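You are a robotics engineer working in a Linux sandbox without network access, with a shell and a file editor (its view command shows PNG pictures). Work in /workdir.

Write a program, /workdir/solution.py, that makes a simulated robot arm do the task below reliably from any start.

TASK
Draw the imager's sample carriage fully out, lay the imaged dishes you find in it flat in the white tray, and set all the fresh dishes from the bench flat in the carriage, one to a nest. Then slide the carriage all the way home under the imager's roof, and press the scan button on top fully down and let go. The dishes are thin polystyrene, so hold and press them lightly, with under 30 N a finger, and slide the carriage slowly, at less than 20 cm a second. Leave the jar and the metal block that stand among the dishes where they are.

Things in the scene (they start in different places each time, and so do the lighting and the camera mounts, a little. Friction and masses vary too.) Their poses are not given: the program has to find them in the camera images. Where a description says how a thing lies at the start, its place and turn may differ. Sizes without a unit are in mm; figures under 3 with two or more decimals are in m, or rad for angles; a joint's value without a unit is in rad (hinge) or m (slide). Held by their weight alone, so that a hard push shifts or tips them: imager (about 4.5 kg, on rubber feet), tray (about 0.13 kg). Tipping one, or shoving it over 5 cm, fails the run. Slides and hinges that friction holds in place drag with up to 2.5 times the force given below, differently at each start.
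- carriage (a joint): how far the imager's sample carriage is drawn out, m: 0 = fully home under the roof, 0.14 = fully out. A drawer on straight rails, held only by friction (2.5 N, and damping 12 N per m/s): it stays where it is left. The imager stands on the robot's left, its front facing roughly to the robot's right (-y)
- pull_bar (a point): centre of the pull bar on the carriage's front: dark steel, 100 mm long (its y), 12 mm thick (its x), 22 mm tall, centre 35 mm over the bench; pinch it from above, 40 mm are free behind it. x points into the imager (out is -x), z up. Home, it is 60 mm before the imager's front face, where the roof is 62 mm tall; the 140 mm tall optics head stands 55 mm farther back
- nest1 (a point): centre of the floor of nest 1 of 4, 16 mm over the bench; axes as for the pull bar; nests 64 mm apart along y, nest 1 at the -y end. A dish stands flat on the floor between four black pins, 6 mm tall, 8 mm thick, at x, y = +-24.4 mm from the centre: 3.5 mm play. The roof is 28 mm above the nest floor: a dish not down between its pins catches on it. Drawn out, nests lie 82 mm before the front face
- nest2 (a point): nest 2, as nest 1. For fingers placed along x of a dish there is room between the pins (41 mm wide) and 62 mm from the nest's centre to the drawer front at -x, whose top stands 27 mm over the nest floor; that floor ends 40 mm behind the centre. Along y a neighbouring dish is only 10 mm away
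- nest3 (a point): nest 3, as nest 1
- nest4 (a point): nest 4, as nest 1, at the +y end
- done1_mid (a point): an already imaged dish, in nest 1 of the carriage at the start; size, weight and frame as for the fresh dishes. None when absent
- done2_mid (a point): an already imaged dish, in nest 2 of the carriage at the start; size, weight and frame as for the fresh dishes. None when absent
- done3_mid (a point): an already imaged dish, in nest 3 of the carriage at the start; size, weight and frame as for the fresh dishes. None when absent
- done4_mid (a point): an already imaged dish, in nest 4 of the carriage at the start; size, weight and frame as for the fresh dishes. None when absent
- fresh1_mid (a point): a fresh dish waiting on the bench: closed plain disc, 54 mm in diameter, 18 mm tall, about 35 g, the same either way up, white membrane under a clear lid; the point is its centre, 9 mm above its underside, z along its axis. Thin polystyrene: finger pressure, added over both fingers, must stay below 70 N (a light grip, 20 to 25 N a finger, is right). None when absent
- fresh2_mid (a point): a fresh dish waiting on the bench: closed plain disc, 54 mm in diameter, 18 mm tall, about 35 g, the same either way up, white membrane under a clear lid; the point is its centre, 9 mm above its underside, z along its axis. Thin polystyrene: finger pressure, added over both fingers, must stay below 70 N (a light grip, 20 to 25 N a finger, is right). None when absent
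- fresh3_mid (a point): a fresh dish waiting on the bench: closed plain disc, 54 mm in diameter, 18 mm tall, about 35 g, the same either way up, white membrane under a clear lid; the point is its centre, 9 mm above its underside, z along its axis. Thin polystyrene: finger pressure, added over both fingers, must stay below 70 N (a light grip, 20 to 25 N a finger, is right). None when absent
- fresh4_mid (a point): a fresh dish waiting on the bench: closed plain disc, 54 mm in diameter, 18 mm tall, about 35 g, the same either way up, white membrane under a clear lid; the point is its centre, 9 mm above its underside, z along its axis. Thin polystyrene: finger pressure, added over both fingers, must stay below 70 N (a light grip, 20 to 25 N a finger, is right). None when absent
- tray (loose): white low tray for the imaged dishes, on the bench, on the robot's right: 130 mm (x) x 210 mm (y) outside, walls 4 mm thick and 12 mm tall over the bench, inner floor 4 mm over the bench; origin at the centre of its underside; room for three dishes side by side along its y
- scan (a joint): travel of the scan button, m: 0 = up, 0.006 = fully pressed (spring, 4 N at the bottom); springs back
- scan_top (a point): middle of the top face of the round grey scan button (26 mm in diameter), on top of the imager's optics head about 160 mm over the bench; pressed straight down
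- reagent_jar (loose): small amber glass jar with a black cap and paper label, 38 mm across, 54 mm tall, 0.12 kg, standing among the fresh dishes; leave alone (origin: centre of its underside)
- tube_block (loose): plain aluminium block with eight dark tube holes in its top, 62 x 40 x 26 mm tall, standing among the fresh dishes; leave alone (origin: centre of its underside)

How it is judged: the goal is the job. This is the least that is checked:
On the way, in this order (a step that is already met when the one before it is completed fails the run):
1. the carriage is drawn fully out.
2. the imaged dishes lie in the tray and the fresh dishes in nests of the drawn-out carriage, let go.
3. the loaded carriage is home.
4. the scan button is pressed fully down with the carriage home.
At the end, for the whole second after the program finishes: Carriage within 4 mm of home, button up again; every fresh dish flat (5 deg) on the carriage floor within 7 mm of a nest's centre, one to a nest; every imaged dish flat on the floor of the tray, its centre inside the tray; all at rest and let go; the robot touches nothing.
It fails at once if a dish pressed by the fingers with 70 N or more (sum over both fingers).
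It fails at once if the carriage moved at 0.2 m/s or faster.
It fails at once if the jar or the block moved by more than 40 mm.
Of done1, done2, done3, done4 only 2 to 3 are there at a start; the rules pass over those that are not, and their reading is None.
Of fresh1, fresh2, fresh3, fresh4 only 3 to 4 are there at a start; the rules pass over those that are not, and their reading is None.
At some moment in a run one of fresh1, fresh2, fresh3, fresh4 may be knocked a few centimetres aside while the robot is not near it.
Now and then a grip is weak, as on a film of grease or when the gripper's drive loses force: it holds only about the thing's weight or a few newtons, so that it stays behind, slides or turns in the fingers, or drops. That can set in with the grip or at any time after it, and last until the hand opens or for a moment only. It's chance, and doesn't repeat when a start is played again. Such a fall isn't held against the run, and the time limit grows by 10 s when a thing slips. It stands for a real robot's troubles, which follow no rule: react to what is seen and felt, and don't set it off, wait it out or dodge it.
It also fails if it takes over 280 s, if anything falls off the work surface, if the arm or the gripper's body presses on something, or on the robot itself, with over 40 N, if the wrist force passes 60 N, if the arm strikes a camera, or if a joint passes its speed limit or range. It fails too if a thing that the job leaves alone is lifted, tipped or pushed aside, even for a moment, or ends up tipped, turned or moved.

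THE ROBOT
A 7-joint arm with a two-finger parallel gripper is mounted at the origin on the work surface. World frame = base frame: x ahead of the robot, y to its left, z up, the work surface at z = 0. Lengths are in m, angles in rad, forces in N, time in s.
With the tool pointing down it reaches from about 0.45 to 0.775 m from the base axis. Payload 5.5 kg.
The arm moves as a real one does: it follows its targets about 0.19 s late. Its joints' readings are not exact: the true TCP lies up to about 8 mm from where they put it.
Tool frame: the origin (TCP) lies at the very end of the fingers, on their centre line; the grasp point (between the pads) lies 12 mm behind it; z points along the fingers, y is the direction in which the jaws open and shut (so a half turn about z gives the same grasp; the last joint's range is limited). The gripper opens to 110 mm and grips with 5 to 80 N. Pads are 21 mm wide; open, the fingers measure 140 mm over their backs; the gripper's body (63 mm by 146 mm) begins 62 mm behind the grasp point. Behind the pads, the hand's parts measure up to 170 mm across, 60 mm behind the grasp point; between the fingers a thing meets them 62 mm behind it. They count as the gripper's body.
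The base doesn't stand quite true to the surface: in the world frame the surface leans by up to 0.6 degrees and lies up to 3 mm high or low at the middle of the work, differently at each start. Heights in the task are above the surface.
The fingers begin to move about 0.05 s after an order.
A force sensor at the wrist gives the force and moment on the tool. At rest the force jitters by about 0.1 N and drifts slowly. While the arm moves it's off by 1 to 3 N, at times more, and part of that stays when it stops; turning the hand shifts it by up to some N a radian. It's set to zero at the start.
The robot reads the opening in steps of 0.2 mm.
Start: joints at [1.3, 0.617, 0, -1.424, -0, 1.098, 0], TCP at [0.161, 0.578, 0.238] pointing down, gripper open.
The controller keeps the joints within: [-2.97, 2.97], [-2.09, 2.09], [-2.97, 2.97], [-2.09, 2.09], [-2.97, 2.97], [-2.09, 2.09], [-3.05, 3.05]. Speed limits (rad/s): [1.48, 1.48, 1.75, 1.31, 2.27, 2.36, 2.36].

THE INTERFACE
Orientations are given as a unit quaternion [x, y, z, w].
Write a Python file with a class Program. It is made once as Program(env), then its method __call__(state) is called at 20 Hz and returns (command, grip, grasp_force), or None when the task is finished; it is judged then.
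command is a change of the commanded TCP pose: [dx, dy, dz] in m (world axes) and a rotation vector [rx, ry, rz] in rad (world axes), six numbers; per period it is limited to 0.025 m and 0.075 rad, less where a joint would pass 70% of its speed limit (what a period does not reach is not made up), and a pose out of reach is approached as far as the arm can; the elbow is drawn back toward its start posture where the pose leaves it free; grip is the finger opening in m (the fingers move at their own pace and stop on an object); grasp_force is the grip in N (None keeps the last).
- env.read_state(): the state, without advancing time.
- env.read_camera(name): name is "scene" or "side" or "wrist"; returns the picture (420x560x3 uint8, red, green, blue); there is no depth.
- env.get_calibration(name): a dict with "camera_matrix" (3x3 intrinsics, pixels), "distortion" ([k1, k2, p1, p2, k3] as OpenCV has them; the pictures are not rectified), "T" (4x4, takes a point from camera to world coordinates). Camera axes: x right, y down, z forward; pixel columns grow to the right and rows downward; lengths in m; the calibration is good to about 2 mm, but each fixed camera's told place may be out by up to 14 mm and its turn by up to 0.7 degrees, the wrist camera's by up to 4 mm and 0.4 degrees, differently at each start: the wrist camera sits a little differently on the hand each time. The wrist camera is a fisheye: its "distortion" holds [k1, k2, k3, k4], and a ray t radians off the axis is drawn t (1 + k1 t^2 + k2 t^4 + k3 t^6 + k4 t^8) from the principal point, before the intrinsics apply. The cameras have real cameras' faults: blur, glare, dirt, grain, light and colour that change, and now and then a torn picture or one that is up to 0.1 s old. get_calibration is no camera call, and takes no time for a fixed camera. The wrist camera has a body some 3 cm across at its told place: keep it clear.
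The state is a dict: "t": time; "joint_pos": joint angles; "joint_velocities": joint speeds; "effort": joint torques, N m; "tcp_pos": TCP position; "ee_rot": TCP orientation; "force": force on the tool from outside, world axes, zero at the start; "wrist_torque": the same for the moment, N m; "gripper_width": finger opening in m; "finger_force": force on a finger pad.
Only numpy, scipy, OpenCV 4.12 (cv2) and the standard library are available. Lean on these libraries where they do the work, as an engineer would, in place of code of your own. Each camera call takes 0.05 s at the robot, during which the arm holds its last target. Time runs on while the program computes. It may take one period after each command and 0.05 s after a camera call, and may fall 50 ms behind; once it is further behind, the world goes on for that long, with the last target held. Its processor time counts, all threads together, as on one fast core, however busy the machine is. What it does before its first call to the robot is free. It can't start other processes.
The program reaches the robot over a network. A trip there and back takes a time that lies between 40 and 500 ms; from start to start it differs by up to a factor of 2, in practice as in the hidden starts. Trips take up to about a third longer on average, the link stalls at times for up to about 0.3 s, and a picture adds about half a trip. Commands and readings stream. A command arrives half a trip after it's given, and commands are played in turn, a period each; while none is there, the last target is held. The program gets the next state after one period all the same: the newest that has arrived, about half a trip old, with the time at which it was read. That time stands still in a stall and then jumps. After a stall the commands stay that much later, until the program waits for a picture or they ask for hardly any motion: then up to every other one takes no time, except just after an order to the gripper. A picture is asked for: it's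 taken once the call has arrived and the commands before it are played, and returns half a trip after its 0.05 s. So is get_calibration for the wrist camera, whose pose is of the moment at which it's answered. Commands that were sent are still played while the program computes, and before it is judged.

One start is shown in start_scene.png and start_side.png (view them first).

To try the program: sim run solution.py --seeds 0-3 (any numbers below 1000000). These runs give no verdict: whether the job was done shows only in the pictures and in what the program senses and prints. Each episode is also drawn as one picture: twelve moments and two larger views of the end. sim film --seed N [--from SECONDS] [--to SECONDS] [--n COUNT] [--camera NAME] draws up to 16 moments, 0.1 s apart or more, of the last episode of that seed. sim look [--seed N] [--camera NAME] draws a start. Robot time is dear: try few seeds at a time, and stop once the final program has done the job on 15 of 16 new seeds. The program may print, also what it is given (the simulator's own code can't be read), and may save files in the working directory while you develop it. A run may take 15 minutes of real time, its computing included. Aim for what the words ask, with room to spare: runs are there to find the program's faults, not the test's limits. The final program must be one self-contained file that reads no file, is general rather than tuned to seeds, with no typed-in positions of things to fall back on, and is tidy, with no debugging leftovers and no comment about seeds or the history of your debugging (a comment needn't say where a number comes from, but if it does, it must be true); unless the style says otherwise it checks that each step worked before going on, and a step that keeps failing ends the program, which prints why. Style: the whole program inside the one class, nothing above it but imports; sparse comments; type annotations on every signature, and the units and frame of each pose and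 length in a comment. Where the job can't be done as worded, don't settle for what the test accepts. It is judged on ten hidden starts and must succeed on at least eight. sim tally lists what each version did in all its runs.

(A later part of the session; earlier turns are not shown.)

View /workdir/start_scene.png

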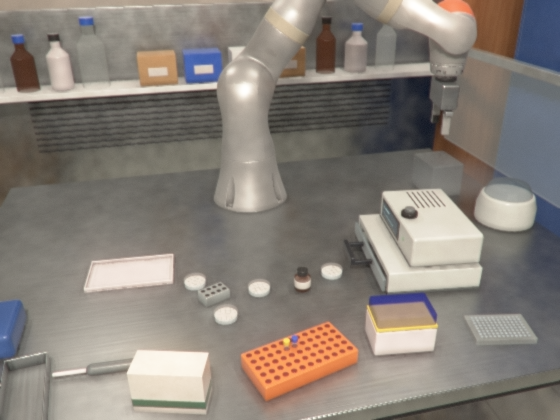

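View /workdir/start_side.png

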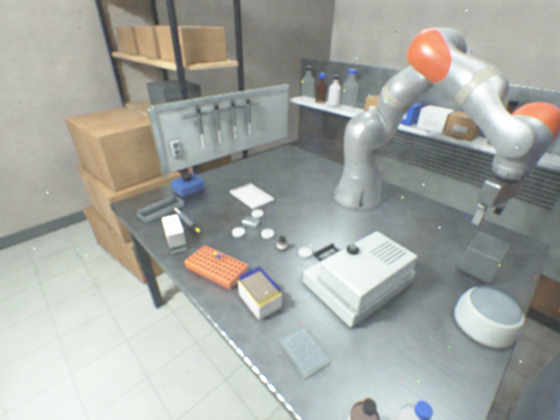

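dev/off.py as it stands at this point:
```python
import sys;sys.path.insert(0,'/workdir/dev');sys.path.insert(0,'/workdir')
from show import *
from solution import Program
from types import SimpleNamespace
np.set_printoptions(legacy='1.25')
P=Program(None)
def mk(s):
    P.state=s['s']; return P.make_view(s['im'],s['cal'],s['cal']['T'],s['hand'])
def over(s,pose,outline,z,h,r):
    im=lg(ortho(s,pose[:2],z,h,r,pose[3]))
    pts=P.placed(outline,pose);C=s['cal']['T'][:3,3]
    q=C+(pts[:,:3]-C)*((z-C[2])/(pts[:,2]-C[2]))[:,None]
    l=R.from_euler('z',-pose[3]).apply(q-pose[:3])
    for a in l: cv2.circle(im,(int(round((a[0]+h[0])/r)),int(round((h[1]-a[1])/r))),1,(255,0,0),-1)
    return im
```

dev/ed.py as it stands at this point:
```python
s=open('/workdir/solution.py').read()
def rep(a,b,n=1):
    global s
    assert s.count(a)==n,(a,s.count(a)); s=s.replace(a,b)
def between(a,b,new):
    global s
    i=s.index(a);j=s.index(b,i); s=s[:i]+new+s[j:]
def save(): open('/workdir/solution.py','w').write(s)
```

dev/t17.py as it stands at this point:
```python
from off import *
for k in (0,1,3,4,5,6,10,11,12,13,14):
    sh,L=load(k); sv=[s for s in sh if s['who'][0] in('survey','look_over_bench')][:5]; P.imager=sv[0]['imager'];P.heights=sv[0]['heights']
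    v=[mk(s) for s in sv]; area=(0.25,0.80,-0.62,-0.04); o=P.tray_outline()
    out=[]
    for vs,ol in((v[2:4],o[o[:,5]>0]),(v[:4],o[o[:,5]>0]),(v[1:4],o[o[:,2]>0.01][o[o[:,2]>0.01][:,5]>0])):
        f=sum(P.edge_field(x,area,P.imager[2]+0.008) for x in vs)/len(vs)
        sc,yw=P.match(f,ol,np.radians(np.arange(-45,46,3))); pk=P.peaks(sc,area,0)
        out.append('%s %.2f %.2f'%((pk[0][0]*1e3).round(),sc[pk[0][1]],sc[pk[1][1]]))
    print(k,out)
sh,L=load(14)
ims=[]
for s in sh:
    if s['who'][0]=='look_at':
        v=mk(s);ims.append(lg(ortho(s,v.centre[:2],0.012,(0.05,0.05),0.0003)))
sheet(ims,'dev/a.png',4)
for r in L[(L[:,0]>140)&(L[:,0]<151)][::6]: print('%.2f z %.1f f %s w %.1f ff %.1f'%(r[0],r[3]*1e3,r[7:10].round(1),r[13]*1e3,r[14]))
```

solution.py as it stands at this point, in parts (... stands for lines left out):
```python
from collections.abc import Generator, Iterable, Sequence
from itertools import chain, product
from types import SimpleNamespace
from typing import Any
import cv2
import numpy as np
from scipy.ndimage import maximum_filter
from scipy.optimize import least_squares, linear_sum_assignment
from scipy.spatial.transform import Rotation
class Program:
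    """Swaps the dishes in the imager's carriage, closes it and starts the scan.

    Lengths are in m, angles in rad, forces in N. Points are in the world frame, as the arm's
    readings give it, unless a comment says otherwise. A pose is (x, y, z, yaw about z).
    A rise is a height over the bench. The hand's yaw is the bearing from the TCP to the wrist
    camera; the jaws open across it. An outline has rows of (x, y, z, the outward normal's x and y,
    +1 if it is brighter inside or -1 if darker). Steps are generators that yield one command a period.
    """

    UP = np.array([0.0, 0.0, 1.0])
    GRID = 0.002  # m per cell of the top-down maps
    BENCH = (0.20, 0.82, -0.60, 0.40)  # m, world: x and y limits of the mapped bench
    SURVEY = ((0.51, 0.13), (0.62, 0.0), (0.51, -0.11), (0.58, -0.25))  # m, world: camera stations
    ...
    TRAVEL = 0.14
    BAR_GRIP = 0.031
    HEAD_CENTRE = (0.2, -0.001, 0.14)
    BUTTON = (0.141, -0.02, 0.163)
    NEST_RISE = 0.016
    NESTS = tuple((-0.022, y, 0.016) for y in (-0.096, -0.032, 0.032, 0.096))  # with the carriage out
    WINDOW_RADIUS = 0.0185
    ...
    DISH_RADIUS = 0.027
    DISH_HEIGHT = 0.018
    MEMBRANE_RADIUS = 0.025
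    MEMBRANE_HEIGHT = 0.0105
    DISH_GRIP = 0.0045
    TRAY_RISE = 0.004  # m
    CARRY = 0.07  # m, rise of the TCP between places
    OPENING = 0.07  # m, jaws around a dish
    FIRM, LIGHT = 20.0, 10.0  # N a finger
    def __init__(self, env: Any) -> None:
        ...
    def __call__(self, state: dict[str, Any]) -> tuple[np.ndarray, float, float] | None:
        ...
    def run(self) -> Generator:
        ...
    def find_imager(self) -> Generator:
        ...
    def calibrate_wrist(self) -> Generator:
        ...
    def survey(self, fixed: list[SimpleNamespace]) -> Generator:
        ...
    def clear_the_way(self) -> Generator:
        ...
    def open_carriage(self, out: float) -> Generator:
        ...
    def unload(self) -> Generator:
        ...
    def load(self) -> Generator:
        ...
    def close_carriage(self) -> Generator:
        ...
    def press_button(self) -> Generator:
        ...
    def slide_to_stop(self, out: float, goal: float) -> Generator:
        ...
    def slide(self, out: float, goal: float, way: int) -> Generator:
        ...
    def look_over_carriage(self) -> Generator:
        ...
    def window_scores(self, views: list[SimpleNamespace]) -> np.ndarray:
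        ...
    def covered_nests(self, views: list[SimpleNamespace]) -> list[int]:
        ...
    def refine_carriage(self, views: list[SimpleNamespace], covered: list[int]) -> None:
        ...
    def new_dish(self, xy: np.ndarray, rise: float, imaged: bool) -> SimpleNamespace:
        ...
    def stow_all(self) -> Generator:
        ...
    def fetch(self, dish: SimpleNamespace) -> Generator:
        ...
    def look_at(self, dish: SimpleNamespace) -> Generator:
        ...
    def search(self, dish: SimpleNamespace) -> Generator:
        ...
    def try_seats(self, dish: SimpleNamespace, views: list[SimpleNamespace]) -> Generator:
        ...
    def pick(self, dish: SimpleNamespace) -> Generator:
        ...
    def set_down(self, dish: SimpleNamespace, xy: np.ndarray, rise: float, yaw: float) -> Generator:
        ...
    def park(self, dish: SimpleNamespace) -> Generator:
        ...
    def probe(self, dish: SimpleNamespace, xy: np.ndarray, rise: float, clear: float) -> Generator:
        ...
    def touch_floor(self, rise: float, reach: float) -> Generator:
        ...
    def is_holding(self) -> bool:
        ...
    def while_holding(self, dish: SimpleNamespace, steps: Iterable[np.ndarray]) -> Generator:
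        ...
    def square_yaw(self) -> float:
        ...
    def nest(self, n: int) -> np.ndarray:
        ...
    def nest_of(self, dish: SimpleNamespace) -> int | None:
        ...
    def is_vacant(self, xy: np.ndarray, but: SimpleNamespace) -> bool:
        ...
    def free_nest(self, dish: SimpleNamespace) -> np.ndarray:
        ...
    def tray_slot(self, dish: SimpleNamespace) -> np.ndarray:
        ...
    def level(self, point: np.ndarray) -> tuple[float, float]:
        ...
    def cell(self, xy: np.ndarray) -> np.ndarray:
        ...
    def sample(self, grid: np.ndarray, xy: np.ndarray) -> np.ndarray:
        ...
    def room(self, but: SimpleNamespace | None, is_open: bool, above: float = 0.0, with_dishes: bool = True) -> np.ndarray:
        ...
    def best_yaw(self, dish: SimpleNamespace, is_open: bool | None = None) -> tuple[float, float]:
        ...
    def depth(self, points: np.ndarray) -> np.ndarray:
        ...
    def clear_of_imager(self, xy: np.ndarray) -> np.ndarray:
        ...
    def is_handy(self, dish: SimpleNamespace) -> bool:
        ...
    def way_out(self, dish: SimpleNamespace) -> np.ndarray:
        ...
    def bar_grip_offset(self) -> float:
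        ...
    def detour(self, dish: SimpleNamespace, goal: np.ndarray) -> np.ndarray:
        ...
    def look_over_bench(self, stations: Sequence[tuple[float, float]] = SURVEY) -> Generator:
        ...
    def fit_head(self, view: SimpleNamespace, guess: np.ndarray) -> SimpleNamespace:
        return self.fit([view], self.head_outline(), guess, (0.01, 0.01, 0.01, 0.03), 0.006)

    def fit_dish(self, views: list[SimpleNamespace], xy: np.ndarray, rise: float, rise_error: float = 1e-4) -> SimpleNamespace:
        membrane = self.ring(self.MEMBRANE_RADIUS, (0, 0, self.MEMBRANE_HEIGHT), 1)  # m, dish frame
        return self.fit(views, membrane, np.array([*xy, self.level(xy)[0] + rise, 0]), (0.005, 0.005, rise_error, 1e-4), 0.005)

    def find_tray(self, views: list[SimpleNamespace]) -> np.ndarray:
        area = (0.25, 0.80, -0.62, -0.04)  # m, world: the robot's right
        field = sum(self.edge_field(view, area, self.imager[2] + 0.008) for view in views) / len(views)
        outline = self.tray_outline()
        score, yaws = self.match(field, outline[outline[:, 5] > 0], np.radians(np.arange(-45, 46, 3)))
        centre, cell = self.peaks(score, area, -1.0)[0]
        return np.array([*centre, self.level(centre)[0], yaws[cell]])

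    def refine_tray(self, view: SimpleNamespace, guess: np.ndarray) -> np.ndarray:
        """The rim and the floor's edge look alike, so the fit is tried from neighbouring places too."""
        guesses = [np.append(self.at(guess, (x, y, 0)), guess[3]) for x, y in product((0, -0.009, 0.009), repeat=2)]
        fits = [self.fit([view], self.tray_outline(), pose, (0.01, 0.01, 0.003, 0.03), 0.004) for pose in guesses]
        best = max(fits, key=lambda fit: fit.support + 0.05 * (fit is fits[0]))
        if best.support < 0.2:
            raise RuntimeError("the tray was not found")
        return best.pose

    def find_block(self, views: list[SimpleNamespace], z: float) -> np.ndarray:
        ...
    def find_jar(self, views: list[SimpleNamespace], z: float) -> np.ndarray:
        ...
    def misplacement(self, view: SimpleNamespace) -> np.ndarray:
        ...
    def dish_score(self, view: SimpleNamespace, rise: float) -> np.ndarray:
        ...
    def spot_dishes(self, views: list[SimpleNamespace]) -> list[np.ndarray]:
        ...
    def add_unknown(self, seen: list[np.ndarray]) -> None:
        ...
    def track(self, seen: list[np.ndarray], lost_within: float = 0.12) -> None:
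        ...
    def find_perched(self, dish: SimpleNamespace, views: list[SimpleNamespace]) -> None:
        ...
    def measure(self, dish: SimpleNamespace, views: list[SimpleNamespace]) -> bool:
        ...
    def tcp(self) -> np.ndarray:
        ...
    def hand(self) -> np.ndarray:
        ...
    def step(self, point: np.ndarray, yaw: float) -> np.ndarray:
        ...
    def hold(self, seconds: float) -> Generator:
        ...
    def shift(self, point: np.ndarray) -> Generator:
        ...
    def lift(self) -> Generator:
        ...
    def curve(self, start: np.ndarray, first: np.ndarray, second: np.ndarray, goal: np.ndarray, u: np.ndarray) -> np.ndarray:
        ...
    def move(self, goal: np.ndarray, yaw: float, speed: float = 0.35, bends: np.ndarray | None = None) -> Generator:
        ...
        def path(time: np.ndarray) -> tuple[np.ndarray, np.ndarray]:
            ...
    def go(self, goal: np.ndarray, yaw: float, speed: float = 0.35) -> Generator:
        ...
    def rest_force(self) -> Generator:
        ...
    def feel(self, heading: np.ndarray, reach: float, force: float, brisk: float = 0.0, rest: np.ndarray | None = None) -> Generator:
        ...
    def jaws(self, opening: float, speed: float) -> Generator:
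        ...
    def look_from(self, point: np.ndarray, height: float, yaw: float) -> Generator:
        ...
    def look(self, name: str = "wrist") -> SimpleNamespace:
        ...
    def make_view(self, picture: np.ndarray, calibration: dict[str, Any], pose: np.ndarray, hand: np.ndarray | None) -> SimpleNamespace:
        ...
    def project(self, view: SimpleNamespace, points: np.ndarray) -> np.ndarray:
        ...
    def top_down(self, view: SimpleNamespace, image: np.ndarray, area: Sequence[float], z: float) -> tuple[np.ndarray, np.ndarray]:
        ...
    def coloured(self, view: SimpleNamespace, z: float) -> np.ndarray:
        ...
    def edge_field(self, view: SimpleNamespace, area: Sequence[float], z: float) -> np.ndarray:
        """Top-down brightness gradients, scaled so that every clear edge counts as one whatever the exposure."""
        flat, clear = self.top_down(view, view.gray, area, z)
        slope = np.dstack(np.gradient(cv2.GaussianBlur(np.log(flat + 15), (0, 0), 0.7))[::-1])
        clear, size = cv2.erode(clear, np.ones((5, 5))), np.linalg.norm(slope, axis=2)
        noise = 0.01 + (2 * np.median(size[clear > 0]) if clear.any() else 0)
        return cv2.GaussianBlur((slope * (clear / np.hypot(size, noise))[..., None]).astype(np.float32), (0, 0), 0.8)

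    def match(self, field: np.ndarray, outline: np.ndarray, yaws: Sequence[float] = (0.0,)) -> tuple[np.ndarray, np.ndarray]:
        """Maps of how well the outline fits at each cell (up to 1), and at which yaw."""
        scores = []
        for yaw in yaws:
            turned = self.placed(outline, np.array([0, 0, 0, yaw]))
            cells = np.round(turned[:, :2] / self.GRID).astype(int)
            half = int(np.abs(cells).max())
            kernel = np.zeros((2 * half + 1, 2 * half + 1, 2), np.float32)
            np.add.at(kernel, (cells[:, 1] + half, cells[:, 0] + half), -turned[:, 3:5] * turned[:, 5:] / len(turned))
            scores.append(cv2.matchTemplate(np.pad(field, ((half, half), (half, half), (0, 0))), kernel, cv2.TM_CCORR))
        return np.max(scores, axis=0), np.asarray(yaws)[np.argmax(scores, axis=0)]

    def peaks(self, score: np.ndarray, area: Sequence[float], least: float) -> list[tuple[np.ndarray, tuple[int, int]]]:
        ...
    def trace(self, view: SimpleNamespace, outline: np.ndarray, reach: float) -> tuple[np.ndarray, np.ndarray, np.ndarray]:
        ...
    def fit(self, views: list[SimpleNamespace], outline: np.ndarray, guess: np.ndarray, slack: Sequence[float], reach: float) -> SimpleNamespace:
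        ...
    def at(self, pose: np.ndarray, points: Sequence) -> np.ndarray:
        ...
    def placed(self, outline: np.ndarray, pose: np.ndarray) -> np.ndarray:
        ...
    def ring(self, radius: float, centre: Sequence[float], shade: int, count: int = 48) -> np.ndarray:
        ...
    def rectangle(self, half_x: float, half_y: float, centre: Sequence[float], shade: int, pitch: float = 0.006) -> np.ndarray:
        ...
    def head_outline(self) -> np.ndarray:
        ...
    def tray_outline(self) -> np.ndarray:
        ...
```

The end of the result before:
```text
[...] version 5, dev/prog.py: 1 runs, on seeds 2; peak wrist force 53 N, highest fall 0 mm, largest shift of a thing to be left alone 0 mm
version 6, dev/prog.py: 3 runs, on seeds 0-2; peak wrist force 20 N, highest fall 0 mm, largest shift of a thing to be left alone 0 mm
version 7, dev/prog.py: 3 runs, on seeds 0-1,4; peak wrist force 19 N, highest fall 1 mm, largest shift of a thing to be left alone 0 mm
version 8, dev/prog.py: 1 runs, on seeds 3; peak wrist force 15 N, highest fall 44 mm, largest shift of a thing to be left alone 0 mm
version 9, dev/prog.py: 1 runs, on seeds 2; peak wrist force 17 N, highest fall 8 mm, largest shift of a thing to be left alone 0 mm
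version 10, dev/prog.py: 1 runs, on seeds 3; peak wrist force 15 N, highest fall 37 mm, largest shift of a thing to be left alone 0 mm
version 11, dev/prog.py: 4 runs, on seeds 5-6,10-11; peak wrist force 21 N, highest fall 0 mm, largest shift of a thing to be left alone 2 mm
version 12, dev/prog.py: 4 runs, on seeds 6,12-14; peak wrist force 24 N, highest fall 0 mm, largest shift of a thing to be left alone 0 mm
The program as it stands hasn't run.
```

```bash
cd /workdir && cat -n solution.py | sed -n 668,800p; cat -n solution.py | sed -n 997,1020p; cat dev/show.py
```

View /workdir/start_scene.png

```text
   668	        return np.append((25 - np.array(np.unravel_index(votes.argmax(), votes.shape))[::-1]) * self.GRID, 0)
   669	
   670	    def dish_score(self, view: SimpleNamespace, rise: float) -> np.ndarray:
   671	        level = self.level(self.block if view.hand is None else view.centre)[0]
   672	        field = self.edge_field(view, self.BENCH, level + rise + self.MEMBRANE_HEIGHT)
   673	        return self.match(field, self.ring(self.MEMBRANE_RADIUS, (0, 0, 0), 1))[0]
   674	
   675	    def spot_dishes(self, views: list[SimpleNamespace]) -> list[np.ndarray]:
   676	        """Centres (m, world x and y) of the dishes seen on the open bench, each from the view most nearly above it."""
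   677	        room, sightings = self.room(None, self.is_open, with_dishes=False), []
   678	        for view in views:
   679	            for xy, cell in self.peaks(self.dish_score(view, 0.0), self.BENCH, 0.82 if view.hand is None else 0.6):
   680	                slant = np.linalg.norm(view.centre[:2] - xy) / view.centre[2]
   681	                if room[cell] < 0.015 or not 0.32 < np.linalg.norm(xy) < 0.79:
   682	                    continue
   683	                # Patches of glare are round and bright too, but have no sharp rim.
   684	                if view.hand is None or (slant < 1 and self.fit_dish([view], xy, 0.0).support > 0.56):
   685	                    sightings.append((slant, xy))
   686	        centres: list[np.ndarray] = []
   687	        for _, xy in sorted(sightings, key=lambda sighting: sighting[0]):
   688	            if all(np.linalg.norm(xy - centre) > 0.04 for centre in centres):
   689	                centres.append(xy)
   690	        return centres
   691	
   692	    def add_unknown(self, seen: list[np.ndarray]) -> None:
   693	        for xy in seen:
   694	            if all(np.linalg.norm(dish.xy - xy) > 0.04 for dish in self.dishes):
   695	                self.dishes.append(self.new_dish(xy, 0.0, False))
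   696	
   697	    def track(self, seen: list[np.ndarray], lost_within: float = 0.12) -> None:
   698	        """Pairs the lost dishes and those on the bench with the centres seen, preferring that most have not moved."""
   699	        dishes = [dish for dish in self.dishes if dish.lost or dish.rise == 0]
   700	        if not seen or not dishes:
   701	            return
   702	        apart = np.linalg.norm(np.array([dish.xy for dish in dishes])[:, None] - np.array(seen), axis=2)
   703	        near = apart < np.array([[lost_within if dish.lost else 0.09] for dish in dishes])
   704	        cost = np.where(near, np.where(apart < 0.015, -10, apart - 1), 0)
   705	        for i, j in zip(*linear_sum_assignment(cost)):
   706	            if near[i, j]:
   707	                dishes[i].xy, dishes[i].rise, dishes[i].flat, dishes[i].lost = seen[j], 0.0, True, False
   708	        if not any(dish.lost for dish in dishes):
   709	            self.add_unknown(seen)
   710	
   711	    def find_perched(self, dish: SimpleNamespace, views: list[SimpleNamespace]) -> None:
   712	        """Looks for a dropped dish on top of other things, at the rise at which two views agree."""
   713	        rises = np.arange(0.0, 0.05, 0.008)
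   714	        scores = np.array([np.sort([self.dish_score(view, rise) for view in views], axis=0)[-2:].mean(axis=0) for rise in rises])
   715	        for xy, cell in self.peaks(scores.max(axis=0), self.BENCH, 0.6):
   716	            rise = rises[scores[:, cell[0], cell[1]].argmax()]
   717	            known = any(other is not dish and not other.lost and np.linalg.norm(other.xy - xy) < 0.012 and rise < other.rise + 0.01 for other in self.dishes)
   718	            if not known and np.linalg.norm(xy - dish.xy) < 0.12:
   719	                fit = self.fit_dish(views, xy, rise, 0.01)
   720	                if fit.support > 0.4:
   721	                    dish.xy, dish.rise = fit.pose[:2], max(fit.pose[2] - self.level(xy)[0], 0.001)
   722	                    dish.lost, dish.flat, dish.seen = False, False, True
   723	                    return
   724	
   725	    def measure(self, dish: SimpleNamespace, views: list[SimpleNamespace]) -> bool:
   726	        """Refines the dish's place by its rim; returns whether that was seen."""
   727	        fit = self.fit_dish(views, dish.xy, dish.rise)
   728	        seen = fit.support > (0.55 if dish.rise else 0.45) and fit.in_sight > 0.45
   729	        if seen:
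   730	            dish.xy = fit.pose[:2]
   731	        dish.seen = seen
   732	        return seen
   733	
   734	    # ---- motion ----
   735	
   736	    def tcp(self) -> np.ndarray:
   737	        return np.array(self.state["tcp_pos"], float)
   738	
   739	    def hand(self) -> np.ndarray:
   740	        """Tool frame to world frame, m."""
   741	        pose = np.eye(4)
   742	        pose[:3, :3], pose[:3, 3] = Rotation.from_quat(self.state["ee_rot"]).as_matrix(), self.tcp()
   743	        return pose
   744	
   745	    def step(self, point: np.ndarray, yaw: float) -> np.ndarray:
   746	        """The command to a TCP point. Near the base the hand leans to spare the elbow's limit; a held dish keeps it leaning."""
   747	        # m: the wrist lies 0.284 behind the TCP and keeps 0.418 from the shoulder, which is 0.36 high
   748	        short = np.sqrt(max(0.418 ** 2 - (point[2] + 0.284 - 0.36) ** 2, 0.0)) - np.linalg.norm(point[:2])
   749	        needed = short / (0.284 * max(np.cos(yaw - np.arctan2(point[1], point[0])), 0.6))
   750	        self.pitch = max(needed, self.held_pitch, self.pitch - 0.02)
   751	        attitude = Rotation.from_euler("xyz", [np.pi, -self.pitch, yaw + np.pi])
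   752	        command = np.concatenate([point - self.target, (attitude * self.attitude.inv()).as_rotvec()])
   753	        self.target, self.attitude, self.yaw = point, attitude, yaw
   754	        return command
   755	
   756	    def hold(self, seconds: float) -> Generator:
   757	        until = self.state["t"] + seconds
   758	        while self.state["t"] < until:
   759	            yield np.zeros(6)
   760	
   761	    def shift(self, point: np.ndarray) -> Generator:
   762	        """Puts the target at a point a few mm away at once."""
   763	        yield self.step(point, self.yaw)
   764	        yield from self.hold(0.35)
   765	
   766	    def lift(self) -> Generator:
   767	        yield from self.move(np.append(self.target[:2], max(self.target[2], self.level(self.target)[0] + self.CARRY)), self.yaw, 0.15)
   768	
   769	    def curve(self, start: np.ndarray, first: np.ndarray, second: np.ndarray, goal: np.ndarray, u: np.ndarray) -> np.ndarray:
   770	        """Points (m, world) of a cubic Bezier curve."""
   771	        return (1 - u) ** 3 * start + 3 * u * (1 - u) * ((1 - u) * first + u * second) + u ** 3 * goal
   772	
   773	    def move(self, goal: np.ndarray, yaw: float, speed: float = 0.35, bends: np.ndarray | None = None) -> Generator:
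   774	        """Sends a smooth path to the goal, at most `speed` m/s and within the joints' speeds, without waiting for the arm."""
   775	        start, start_yaw = self.target, self.yaw
   776	        bends = np.linspace(start, goal, 4)[1:3] if bends is None else bends
   777	
   778	        def path(time: np.ndarray) -> tuple[np.ndarray, np.ndarray]:
   779	            u = (time * time * (3 - 2 * time))[:, None]
   780	            return self.curve(start, *bends, goal, u), start_yaw + u[:, 0] * (yaw - start_yaw)
   781	
   782	        points, yaws = path(np.linspace(0, 1, 41))
   783	        base = np.arctan2(points[:, 1], points[:, 0])
   784	        elbow = 2 * np.arccos(np.clip(np.linalg.norm(points + (0, 0, 0.284 - 0.36), axis=1) / 0.82, 0, 1))  # the arm is 0.82 m long
   785	        strides = np.linalg.norm(np.diff(points, axis=0), axis=1)
   786	        turns = np.abs(np.diff([base, elbow, yaws, yaws - base])).max(axis=1) / (0.85, 0.75, 1.3, 1.35)  # rad/s
   787	        seconds = max(40 * strides.max() / speed, 40 * turns.max(), 2 * np.sqrt(strides.sum()), 0.05)
   788	        for point, heading in zip(*path(np.linspace(0, 1, int(np.ceil(20 * seconds)) + 1)[1:])):
   789	            yield self.step(point, heading)
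   790	
   791	    def go(self, goal: np.ndarray, yaw: float, speed: float = 0.35) -> Generator:
   792	        """Moves to the goal and waits for the arm, making up any motion that the controller left out."""
   793	        for _ in range(3):
   794	            yield from self.move(goal, yaw, speed)
   795	            still, before = 0, self.tcp()
   796	            while still < 12:
   797	                turn = (Rotation.from_quat(self.state["ee_rot"]) * self.attitude.inv()).magnitude()
   798	                if np.linalg.norm(self.tcp() - goal) < 0.0004 and turn < 0.003:
   799	                    return
   800	                yield np.zeros(6)
   997	    def head_outline(self) -> np.ndarray:
   998	        """m, imager frame: the optics head's top, its six vents and the button's collar."""
   999	        vents = [self.rectangle(0.002, 0.049, (0.18 + 0.014 * i, 0.068, 0.14), -1, 0.012) for i in range(6)]
  1000	        collar = self.ring(0.02, (*self.BUTTON[:2], 0.146), -1)
  1001	        return np.vstack([self.rectangle(0.0822, 0.136, self.HEAD_CENTRE, 1), collar, *vents])
  1002	
  1003	    def tray_outline(self) -> np.ndarray:
  1004	        """m, tray frame: the outside and the inside of its rim, and the bright part of its floor."""
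  1005	        edges = ((0.066, 0.106, 0.012, 1), (0.061, 0.101, 0.012, -1), (0.056, 0.096, 0.004, 1))
  1006	        return np.vstack([self.rectangle(x, y, (0, 0, z), shade) for x, y, z, shade in edges])
import pickle,sys,cv2,numpy as np
def sheet(ims,fn,cols=2,scale=1.0):
    ims=[cv2.resize(i,None,fx=scale,fy=scale,interpolation=cv2.INTER_CUBIC) for i in ims]
    h=max(i.shape[0] for i in ims);w=max(i.shape[1] for i in ims)
    ims=[cv2.copyMakeBorder(i if i.ndim==3 else cv2.cvtColor(i,cv2.COLOR_GRAY2RGB),0,h-i.shape[0]+2,0,w-i.shape[1]+2,0) for i in ims]
    while len(ims)%cols: ims.append(np.zeros_like(ims[0]))
    cv2.imwrite(fn,np.vstack([np.hstack(ims[i:i+cols]) for i in range(0,len(ims),cols)])[...,::-1])
from scipy.spatial.transform import Rotation as R
np.set_printoptions(precision=4,suppress=True,linewidth=160)
def proj(cal,P):
    T=cal['T'];K=cal['camera_matrix'];d=cal['distortion']
    Q=(np.asarray(P,float)-T[:3,3])@T[:3,:3]
    if len(d)==4:
        r=np.hypot(Q[...,0],Q[...,1])+1e-12;t=np.arctan2(r,Q[...,2]);t2=t*t
        s=t*(1+t2*(d[0]+t2*(d[1]+t2*(d[2]+t2*d[3]))))/r
        xy=Q[...,:2]*s[...,None]
    else:
        xy=Q[...,:2]/Q[...,2:];r2=(xy**2).sum(-1,keepdims=True);xy=xy*(1+d[0]*r2+d[1]*r2*r2)
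    return xy*[K[0,0],K[1,1]]+K[:2,2]
def ortho(sh,c,z,half=(0.2,0.2),res=0.001,yaw=0):
    u=np.arange(-half[0],half[0],res);v=np.arange(half[1],-half[1],-res)
    U,V=np.meshgrid(u,v);ca,sa=np.cos(yaw),np.sin(yaw)
    P=np.stack([c[0]+ca*U-sa*V,c[1]+sa*U+ca*V,np.full_like(U,z)],-1)
    uv=proj(sh['cal'],P).astype(np.float32)
    return cv2.remap(sh['im'],uv[...,0],uv[...,1],cv2.INTER_CUBIC)
def grid(im,half,res,step=0.05):
    im=im.copy()
    for a in np.arange(-0.5,0.5,step):
        for b in np.arange(-0.5,0.5,step):
            cv2.drawMarker(im,(int(round((a+half[0])/res)),int(round((half[1]-b)/res))),(255,0,0) if abs(a)+abs(b)>1e-6 else (0,255,0),cv2.MARKER_CROSS,5,1)
    return im
def load(k):
    f=open('/workdir/dev/data/s%s.pkl'%k,'rb');sh=[];log=[]
    while True:
        try:o=pickle.load(f)
        except Exception:break
        (sh if isinstance(o,dict) else log).append(o)
    return sh,np.array(log)
def lg(im):
    g=np.log(im.astype(np.float32)+15);return np.clip((g-np.log(15))/np.log(270/15)*255,0,255).astype(np.uint8)
```

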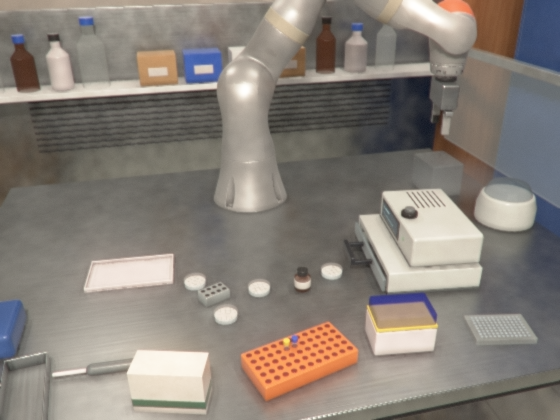

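```bash
cd /workdir && cat > dev/t18.py <<'E'
from off import *
ims=[]
for k in (12,13,14,6):
    sh,L=load(k); sv=[s for s in sh if s['who'][0] in('survey','look_over_bench')][:5]
    fx=[s for s in sh if s['hand'] is None][:2]
    for s in fx+sv[2:]:
        ims.append(ortho(s,(0.52,-0.33),0.008,(0.28,0.29),0.002))
sheet(ims,'dev/a.png',5)
E
python3 dev/t18.py
```

View /workdir/dev/a.png

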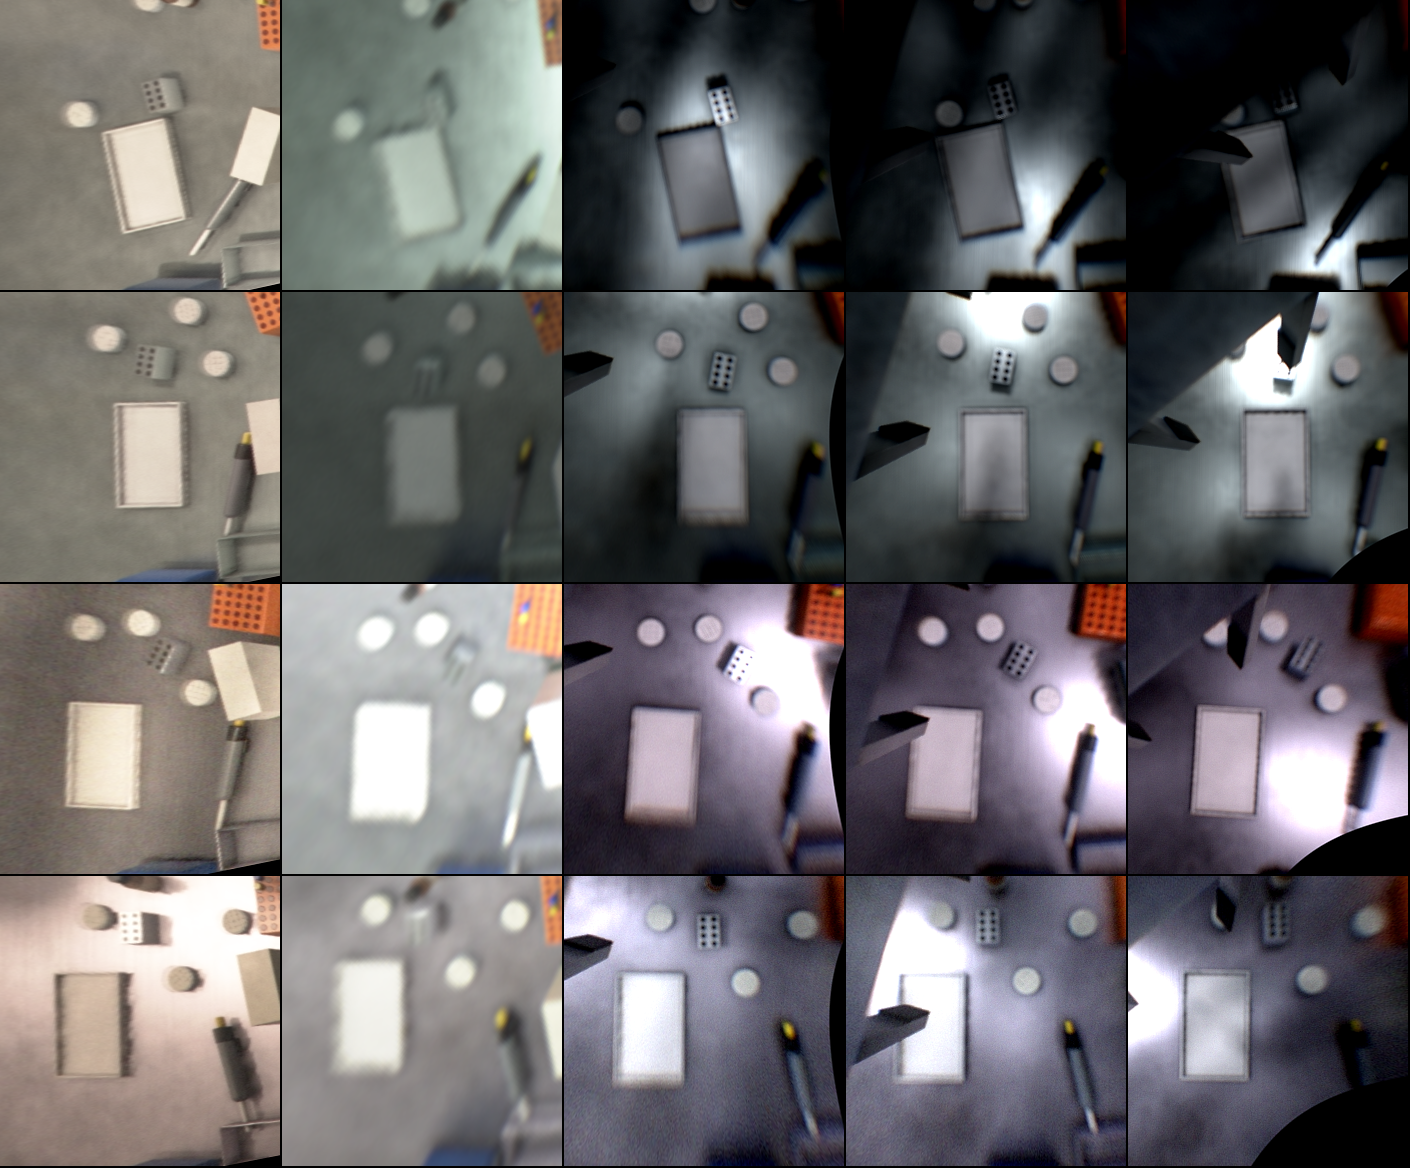

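```bash
cd /workdir && cat > dev/t19.py <<'E'
from off import *
from scipy.ndimage import maximum_filter
import time
for k in (0,1,3,4,5,6,10,11,12,13,14):
    sh,L=load(k); sv=[s for s in sh if s['who'][0] in('survey','look_over_bench')][:5]; P.imager=sv[0]['imager'];P.heights=sv[0]['heights']
    fx=[mk(s) for s in sh if s['hand'] is None][:2]
    v=[mk(s) for s in sv]; area=(0.25,0.80,-0.62,-0.04); o=P.tray_outline(); ol=o[o[:,5]>0]
    Y=np.radians(np.arange(-45,46,3))
    out=[]
    def rep(sc):
        pk=P.peaks(sc,area,0); far=[p for p in pk if np.linalg.norm(p[0]-pk[0][0])>0.04]
        out.append('%s %.2f %.2f'%((pk[0][0]*1e3).round(),sc[pk[0][1]],sc[far[0][1]]))
    t=time.time()
    S=lambda x,ol=ol:P.match(P.edge_field(x,area,P.imager[2]+0.008),ol,Y)[0]
    w=[S(x) for x in v]; f=[S(x) for x in fx]
    rep(f[0]);rep(f[1])
    rep(np.mean(w[1:4],0)+np.mean([maximum_filter(x,15) for x in f],0))
    rep(np.mean(w[2:5],0)+np.mean([maximum_filter(x,15) for x in f],0))
    # polarity-free: straight edges
    def free(x):
        F=P.edge_field(x,area,P.imager[2]+0.008); n=np.linalg.norm(F,axis=2)+1e-6
        D=np.dstack([(F[...,0]**2-F[...,1]**2)/n,2*F[...,0]*F[...,1]/n]).astype(np.float32)
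        D=cv2.GaussianBlur(D,(0,0),1.0)
        r=P.rectangle(0.063,0.103,(0,0,0),1); sc=[]
        for y in Y:
            T=P.placed(r,np.array([0,0,0,y])); c=np.round(T[:,:2]/0.002).astype(int);h=int(abs(c).max())
            K=np.zeros((2*h+1,2*h+1,2),np.float32); np.add.at(K,(c[:,1]+h,c[:,0]+h),np.c_[T[:,3]**2-T[:,4]**2,2*T[:,3]*T[:,4]]/len(T))
            sc.append(cv2.matchTemplate(np.pad(D,((h,h),(h,h),(0,0))),K,cv2.TM_CCORR))
        return np.max(sc,0)
    rep(np.mean([free(x) for x in v[2:4]],0))
    print(k,out,'%.1f'%(time.time()-t))
E
python3 dev/t19.py
```

```text
0 ['[ 450. -342.] 0.81 0.32', '[ 474. -324.] 0.86 0.31', '[ 460. -350.] 1.48 0.50', '[ 460. -352.] 1.42 0.50', '[ 460. -348.] 0.69 0.29'] 2.0
1 ['[ 516. -288.] 0.54 0.35', '[ 488. -286.] 0.80 0.38', '[ 484. -296.] 1.39 0.44', '[ 484. -296.] 1.32 0.42', '[ 492. -288.] 0.69 0.27'] 1.9
3 ['[ 484. -394.] 0.81 0.41', '[ 460. -380.] 0.84 0.41', '[ 460. -396.] 1.58 0.56', '[ 458. -398.] 1.49 0.56', '[ 460. -394.] 0.77 0.36'] 1.9
4 ['[ 598. -498.] 0.53 0.50', '[ 504. -404.] 0.85 0.26', '[ 490. -414.] 1.33 0.60', '[ 492. -412.] 1.25 0.59', '[ 496. -414.] 0.80 0.39'] 2.0
5 ['[ 546. -250.] 0.80 0.38', '[ 544. -236.] 0.55 0.29', '[ 532. -246.] 1.35 0.40', '[ 532. -246.] 1.25 0.51', '[ 530. -244.] 0.66 0.32'] 2.0
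6 ['[ 574. -282.] 0.38 0.33', '[ 426. -304.] 0.80 0.38', '[ 418. -336.] 1.03 0.60', '[ 416. -336.] 0.92 0.56', '[ 426. -336.] 0.61 0.32'] 2.0
10 ['[ 442. -366.] 0.77 0.39', '[ 432. -362.] 0.85 0.31', '[ 422. -384.] 1.46 0.49', '[ 420. -388.] 1.36 0.48', '[ 422. -386.] 0.69 0.34'] 2.0
11 ['[ 562. -510.] 0.39 0.39', '[ 440. -390.] 0.63 0.35', '[ 424. -384.] 0.96 0.57', '[ 424. -380.] 0.86 0.59', '[ 422. -376.] 0.61 0.33'] 2.0
12 ['[ 538. -388.] 0.74 0.38', '[ 514. -396.] 0.69 0.39', '[ 530. -382.] 0.85 0.64', '[ 512. -392.] 0.91 0.61', '[ 516. -404.] 0.68 0.33'] 2.0
13 ['[ 546. -364.] 0.70 0.32', '[ 530. -374.] 0.81 0.36', '[ 534. -378.] 1.46 0.50', '[ 534. -378.] 1.34 0.59', '[ 534. -388.] 0.65 0.38'] 2.1
14 ['[ 460. -382.] 0.72 0.29', '[ 470. -384.] 0.51 0.33', '[ 436. -392.] 1.31 0.58', '[ 438. -394.] 1.22 0.59', '[ 440. -394.] 0.70 0.32'] 2.0
```

```bash
cd /workdir && cp solution.py dev/v12.py && cat > dev/e.py <<'E'
from ed import *
between("    def find_tray(","    def refine_tray(",'''    def find_tray(self, views: list[SimpleNamespace]) -> np.ndarray:
        """Glare can make the bench brighter than the tray, so its edges count whichever side is darker."""
        area = (0.25, 0.80, -0.62, -0.04)  # m, world: the robot's right
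        field = sum(self.unsigned(self.edge_field(view, area, self.imager[2] + 0.008)) for view in views) / len(views)
        rim = self.rectangle(0.063, 0.103, (0, 0, 0), 0)  # m, tray frame
        score, yaws = self.match(cv2.GaussianBlur(field, (0, 0), 1.0), rim, np.radians(np.arange(-45, 46, 3)))
        centre, cell = self.peaks(score, area, -1.0)[0]
        return np.array([*centre, self.level(centre)[0], yaws[cell]])

''')
rep('''    def match(self, field''','''    def unsigned(self, vectors: np.ndarray) -> np.ndarray:
        """Doubles the angles of plane vectors, so that opposite ones become alike."""
        x, y = vectors[..., 0], vectors[..., 1]
        return np.stack([x * x - y * y, 2 * x * y], axis=-1) / (np.hypot(x, y)[..., None] + 1e-6)

    def match(self, field''')
rep('''            np.add.at(kernel, (cells[:, 1] + half, cells[:, 0] + half), -turned[:, 3:5] * turned[:, 5:] / len(turned))
''','''            slopes = np.where(turned[:, 5:] == 0, self.unsigned(turned[:, 3:5]), -turned[:, 3:5] * turned[:, 5:])
            np.add.at(kernel, (cells[:, 1] + half, cells[:, 0] + half), slopes / len(turned))
''')
rep("+1 if it is brighter inside or -1 if darker).","+1 if it is brighter inside, -1 if darker or 0 if either).")
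save()
E
cd dev && python3 e.py && cd .. && cat > dev/t20.py <<'E'
from off import *
import v12
Q=v12.Program(None)
ims=[]
for k in (0,1,3,4,5,6,10,11,12,13,14):
    sh,L=load(k); sv=[s for s in sh if s['who'][0] in('survey','look_over_bench')][:5]
    for X in (P,Q): X.imager=sv[0]['imager'];X.heights=sv[0]['heights']
    v=[mk(s) for s in sv]
    a=P.find_tray(v[2:4]);b=P.find_tray(v[3:5]);c=P.refine_tray(v[4],b);d=Q.refine_tray(v[4],Q.find_tray(v[3:5]))
    print(k,a*1e3,b*1e3,(c*1e3).round(1),((c-d)*1e3).round(1))
    ims.append(over(sv[4],c,P.tray_outline(),c[2]+0.012,(0.09,0.13),0.0007))
sheet(ims,'dev/a.png',6)
E
python3 dev/t20.py
```

View /workdir/dev/a.png

```text
0 [ 460.     -348.        7.6025   52.3599] [ 462.     -354.        7.5904   52.3599] [ 460.3 -352.2    4.9   77.4] [-0.  -0.   0.1 -0.1]
1 [ 492.     -288.        2.1842  261.7994] [ 496.     -300.        2.1778  261.7994] [ 484.1 -295.3    1.7  279.2] [ 0.  0. -0. -0.]
3 [ 460.     -394.        2.8404 -104.7198] [ 460.     -400.        2.8353 -104.7198] [ 458.1 -398.    -0.7 -125.3] [-0. -0.  0.  0.]
4 [ 498.     -416.        1.4148 -261.7994] [ 500.     -420.        1.4132 -261.7994] [ 492.2 -412.6    3.4 -228.6] [-0.  -0.  -0.  -0.1]
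5 [ 530.     -244.        5.1156 -314.1593] [ 532.     -246.        5.113  -261.7994] [ 530.9 -244.9   -1.7 -281.4] [0. 0. 0. 0.]
6 [ 426.     -336.        7.3818    0.    ] [ 414.     -344.        7.3628    0.    ] [ 412.5 -337.1    7.1  -11.9] [ 0.   0.  -0.  -0.4]
10 [ 422.     -386.        2.1801  261.7994] [ 426.     -392.        2.177   261.7994] [ 421.  -390.8    0.1  270.4] [-0.  0. -0.  0.]
11 [ 420.     -376.       -3.0289    0.    ] [ 422.     -372.       -3.0324  -52.3599] [ 422.2 -378.2    1.6  -24.3] [ 0.   0.  -0.  -0.1]
12 [ 516.     -404.        4.154   209.4395] [ 516.     -404.        4.154   209.4395] [ 510.2 -401.1   10.8  206. ] [-0.  -0.  -0.  -0.2]
13 [ 534.     -388.        4.3805    0.    ] [ 544.     -386.        4.3832    0.    ] [ 533.8 -378.5    4.8    8.7] [ 0.  0. -0.  0.]
14 [ 440.     -394.        1.7615  -52.3599] [ 440.     -390.        1.7635  -52.3599] [ 439.6 -394.7    5.6  -61.8] [ 0.  -0.  -0.  -0.1]
```

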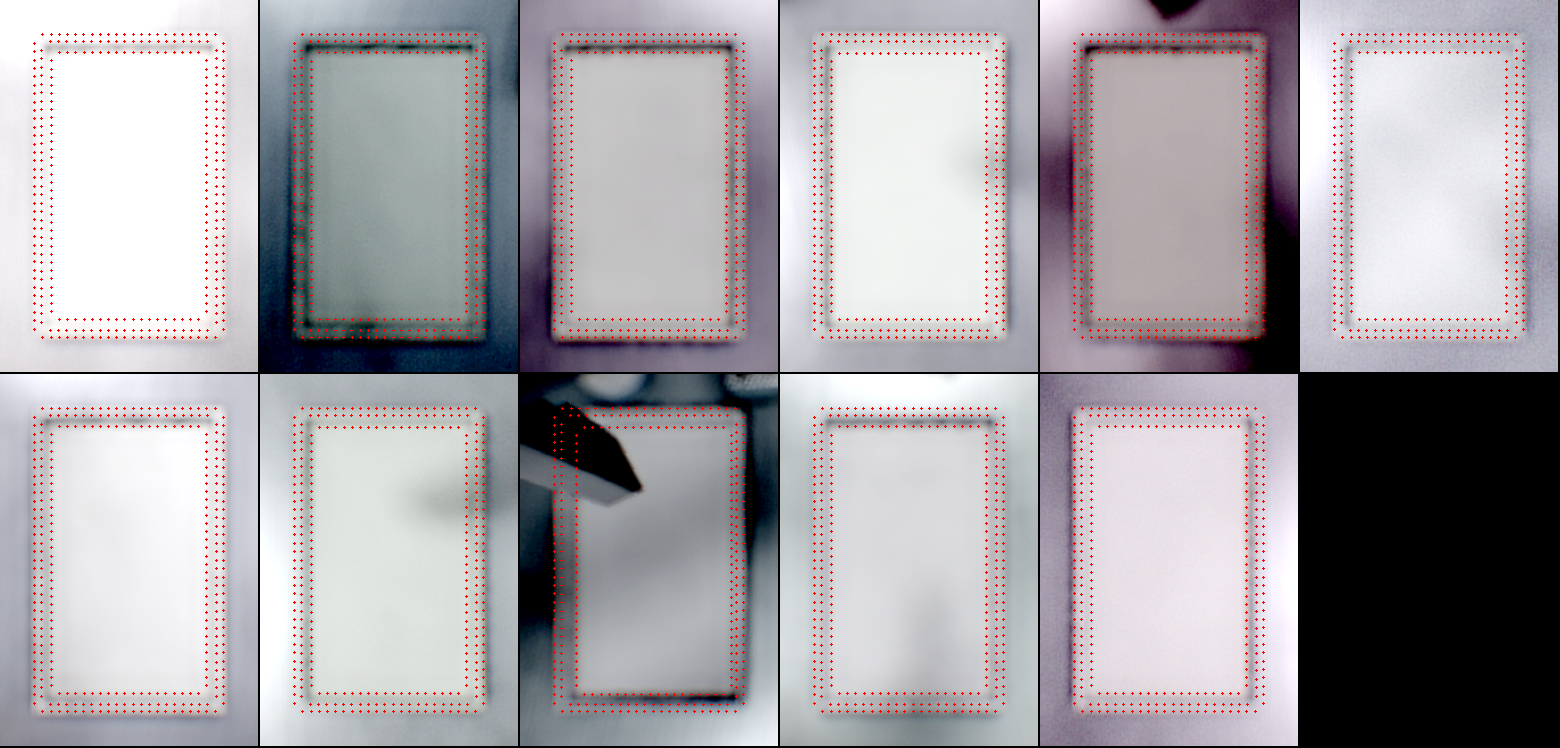

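```bash
cd /workdir && cat > dev/t21.py <<'E'
from off import *
from itertools import product
import time
for k in (0,1,3,4,5,6,10,11,12,13,14):
    sh,L=load(k); sv=[s for s in sh if s['who'][0] in('survey','look_over_bench')][:5]
    P.imager=sv[0]['imager'];P.heights=sv[0]['heights']
    v=[mk(s) for s in sv]
    g=P.find_tray(v[2:4]); t=time.time()
    for vs in([v[4]],):
        fits=[P.fit(vs,P.tray_outline(),np.append(P.at(g,(x,y,0)),g[3]),(0.01,0.01,0.003,0.03),0.004) for x,y in product(np.linspace(-0.014,0.014,5),repeat=2)]
        fits.sort(key=lambda f:-f.support); b=fits[0]
        o=[f for f in fits if np.linalg.norm(f.pose[:2]-b.pose[:2])>0.002]
        print(k,(b.pose*1e3).round(1),'%.2f n=%d'%(b.support,25-len(o)),'next %.2f'%o[0].support,((o[0].pose-b.pose)*1e3).round(1),'%.2f'%(time.time()-t))
E
python3 dev/t21.py
```

```text
0 [ 460.3 -352.2    4.9   77.4] 0.55 n=2 next 0.52 [  1.  -12.1  -0.7  -2. ] 0.14
1 [ 484.  -295.3    1.7  279.2] 0.74 n=4 next 0.64 [  3.6 -12.3   0.2   0.9] 0.14
3 [ 453.1 -391.3   -1.  -126.9] 0.76 n=1 next 0.75 [ 5.  -6.7  0.3  1.6] 0.15
4 [ 492.2 -412.6    3.4 -228.6] 0.79 n=2 next 0.76 [ 4.4 -7.9 -0.3  0.7] 0.15
5 [ 530.9 -244.9   -1.9 -282. ] 0.59 n=1 next 0.50 [-11.    3.4  -1.7   1.9] 0.15
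6 [ 412.5 -337.1    7.1  -11.7] 0.70 n=2 next 0.57 [ -0.1 -12.8  -0.2  -0.1] 0.14
10 [ 421.  -390.8    0.1  270.4] 0.84 n=4 next 0.74 [  3.4 -12.3  -0.   -0.2] 0.14
11 [ 422.2 -378.2    1.6  -24.2] 0.67 n=4 next 0.62 [11.7 -0.3 -1.6  1.7] 0.14
12 [ 510.2 -401.1   10.7  206.1] 0.59 n=2 next 0.50 [ 2.  13.5 10.3 -2.4] 0.15
13 [ 533.8 -378.5    4.8    8.6] 0.69 n=2 next 0.62 [  0.2 -12.5  -0.9   0.3] 0.14
14 [ 439.6 -394.8    5.6  -61.8] 0.72 n=2 next 0.60 [-11.7   0.7  -0.7   0.5] 0.15
```

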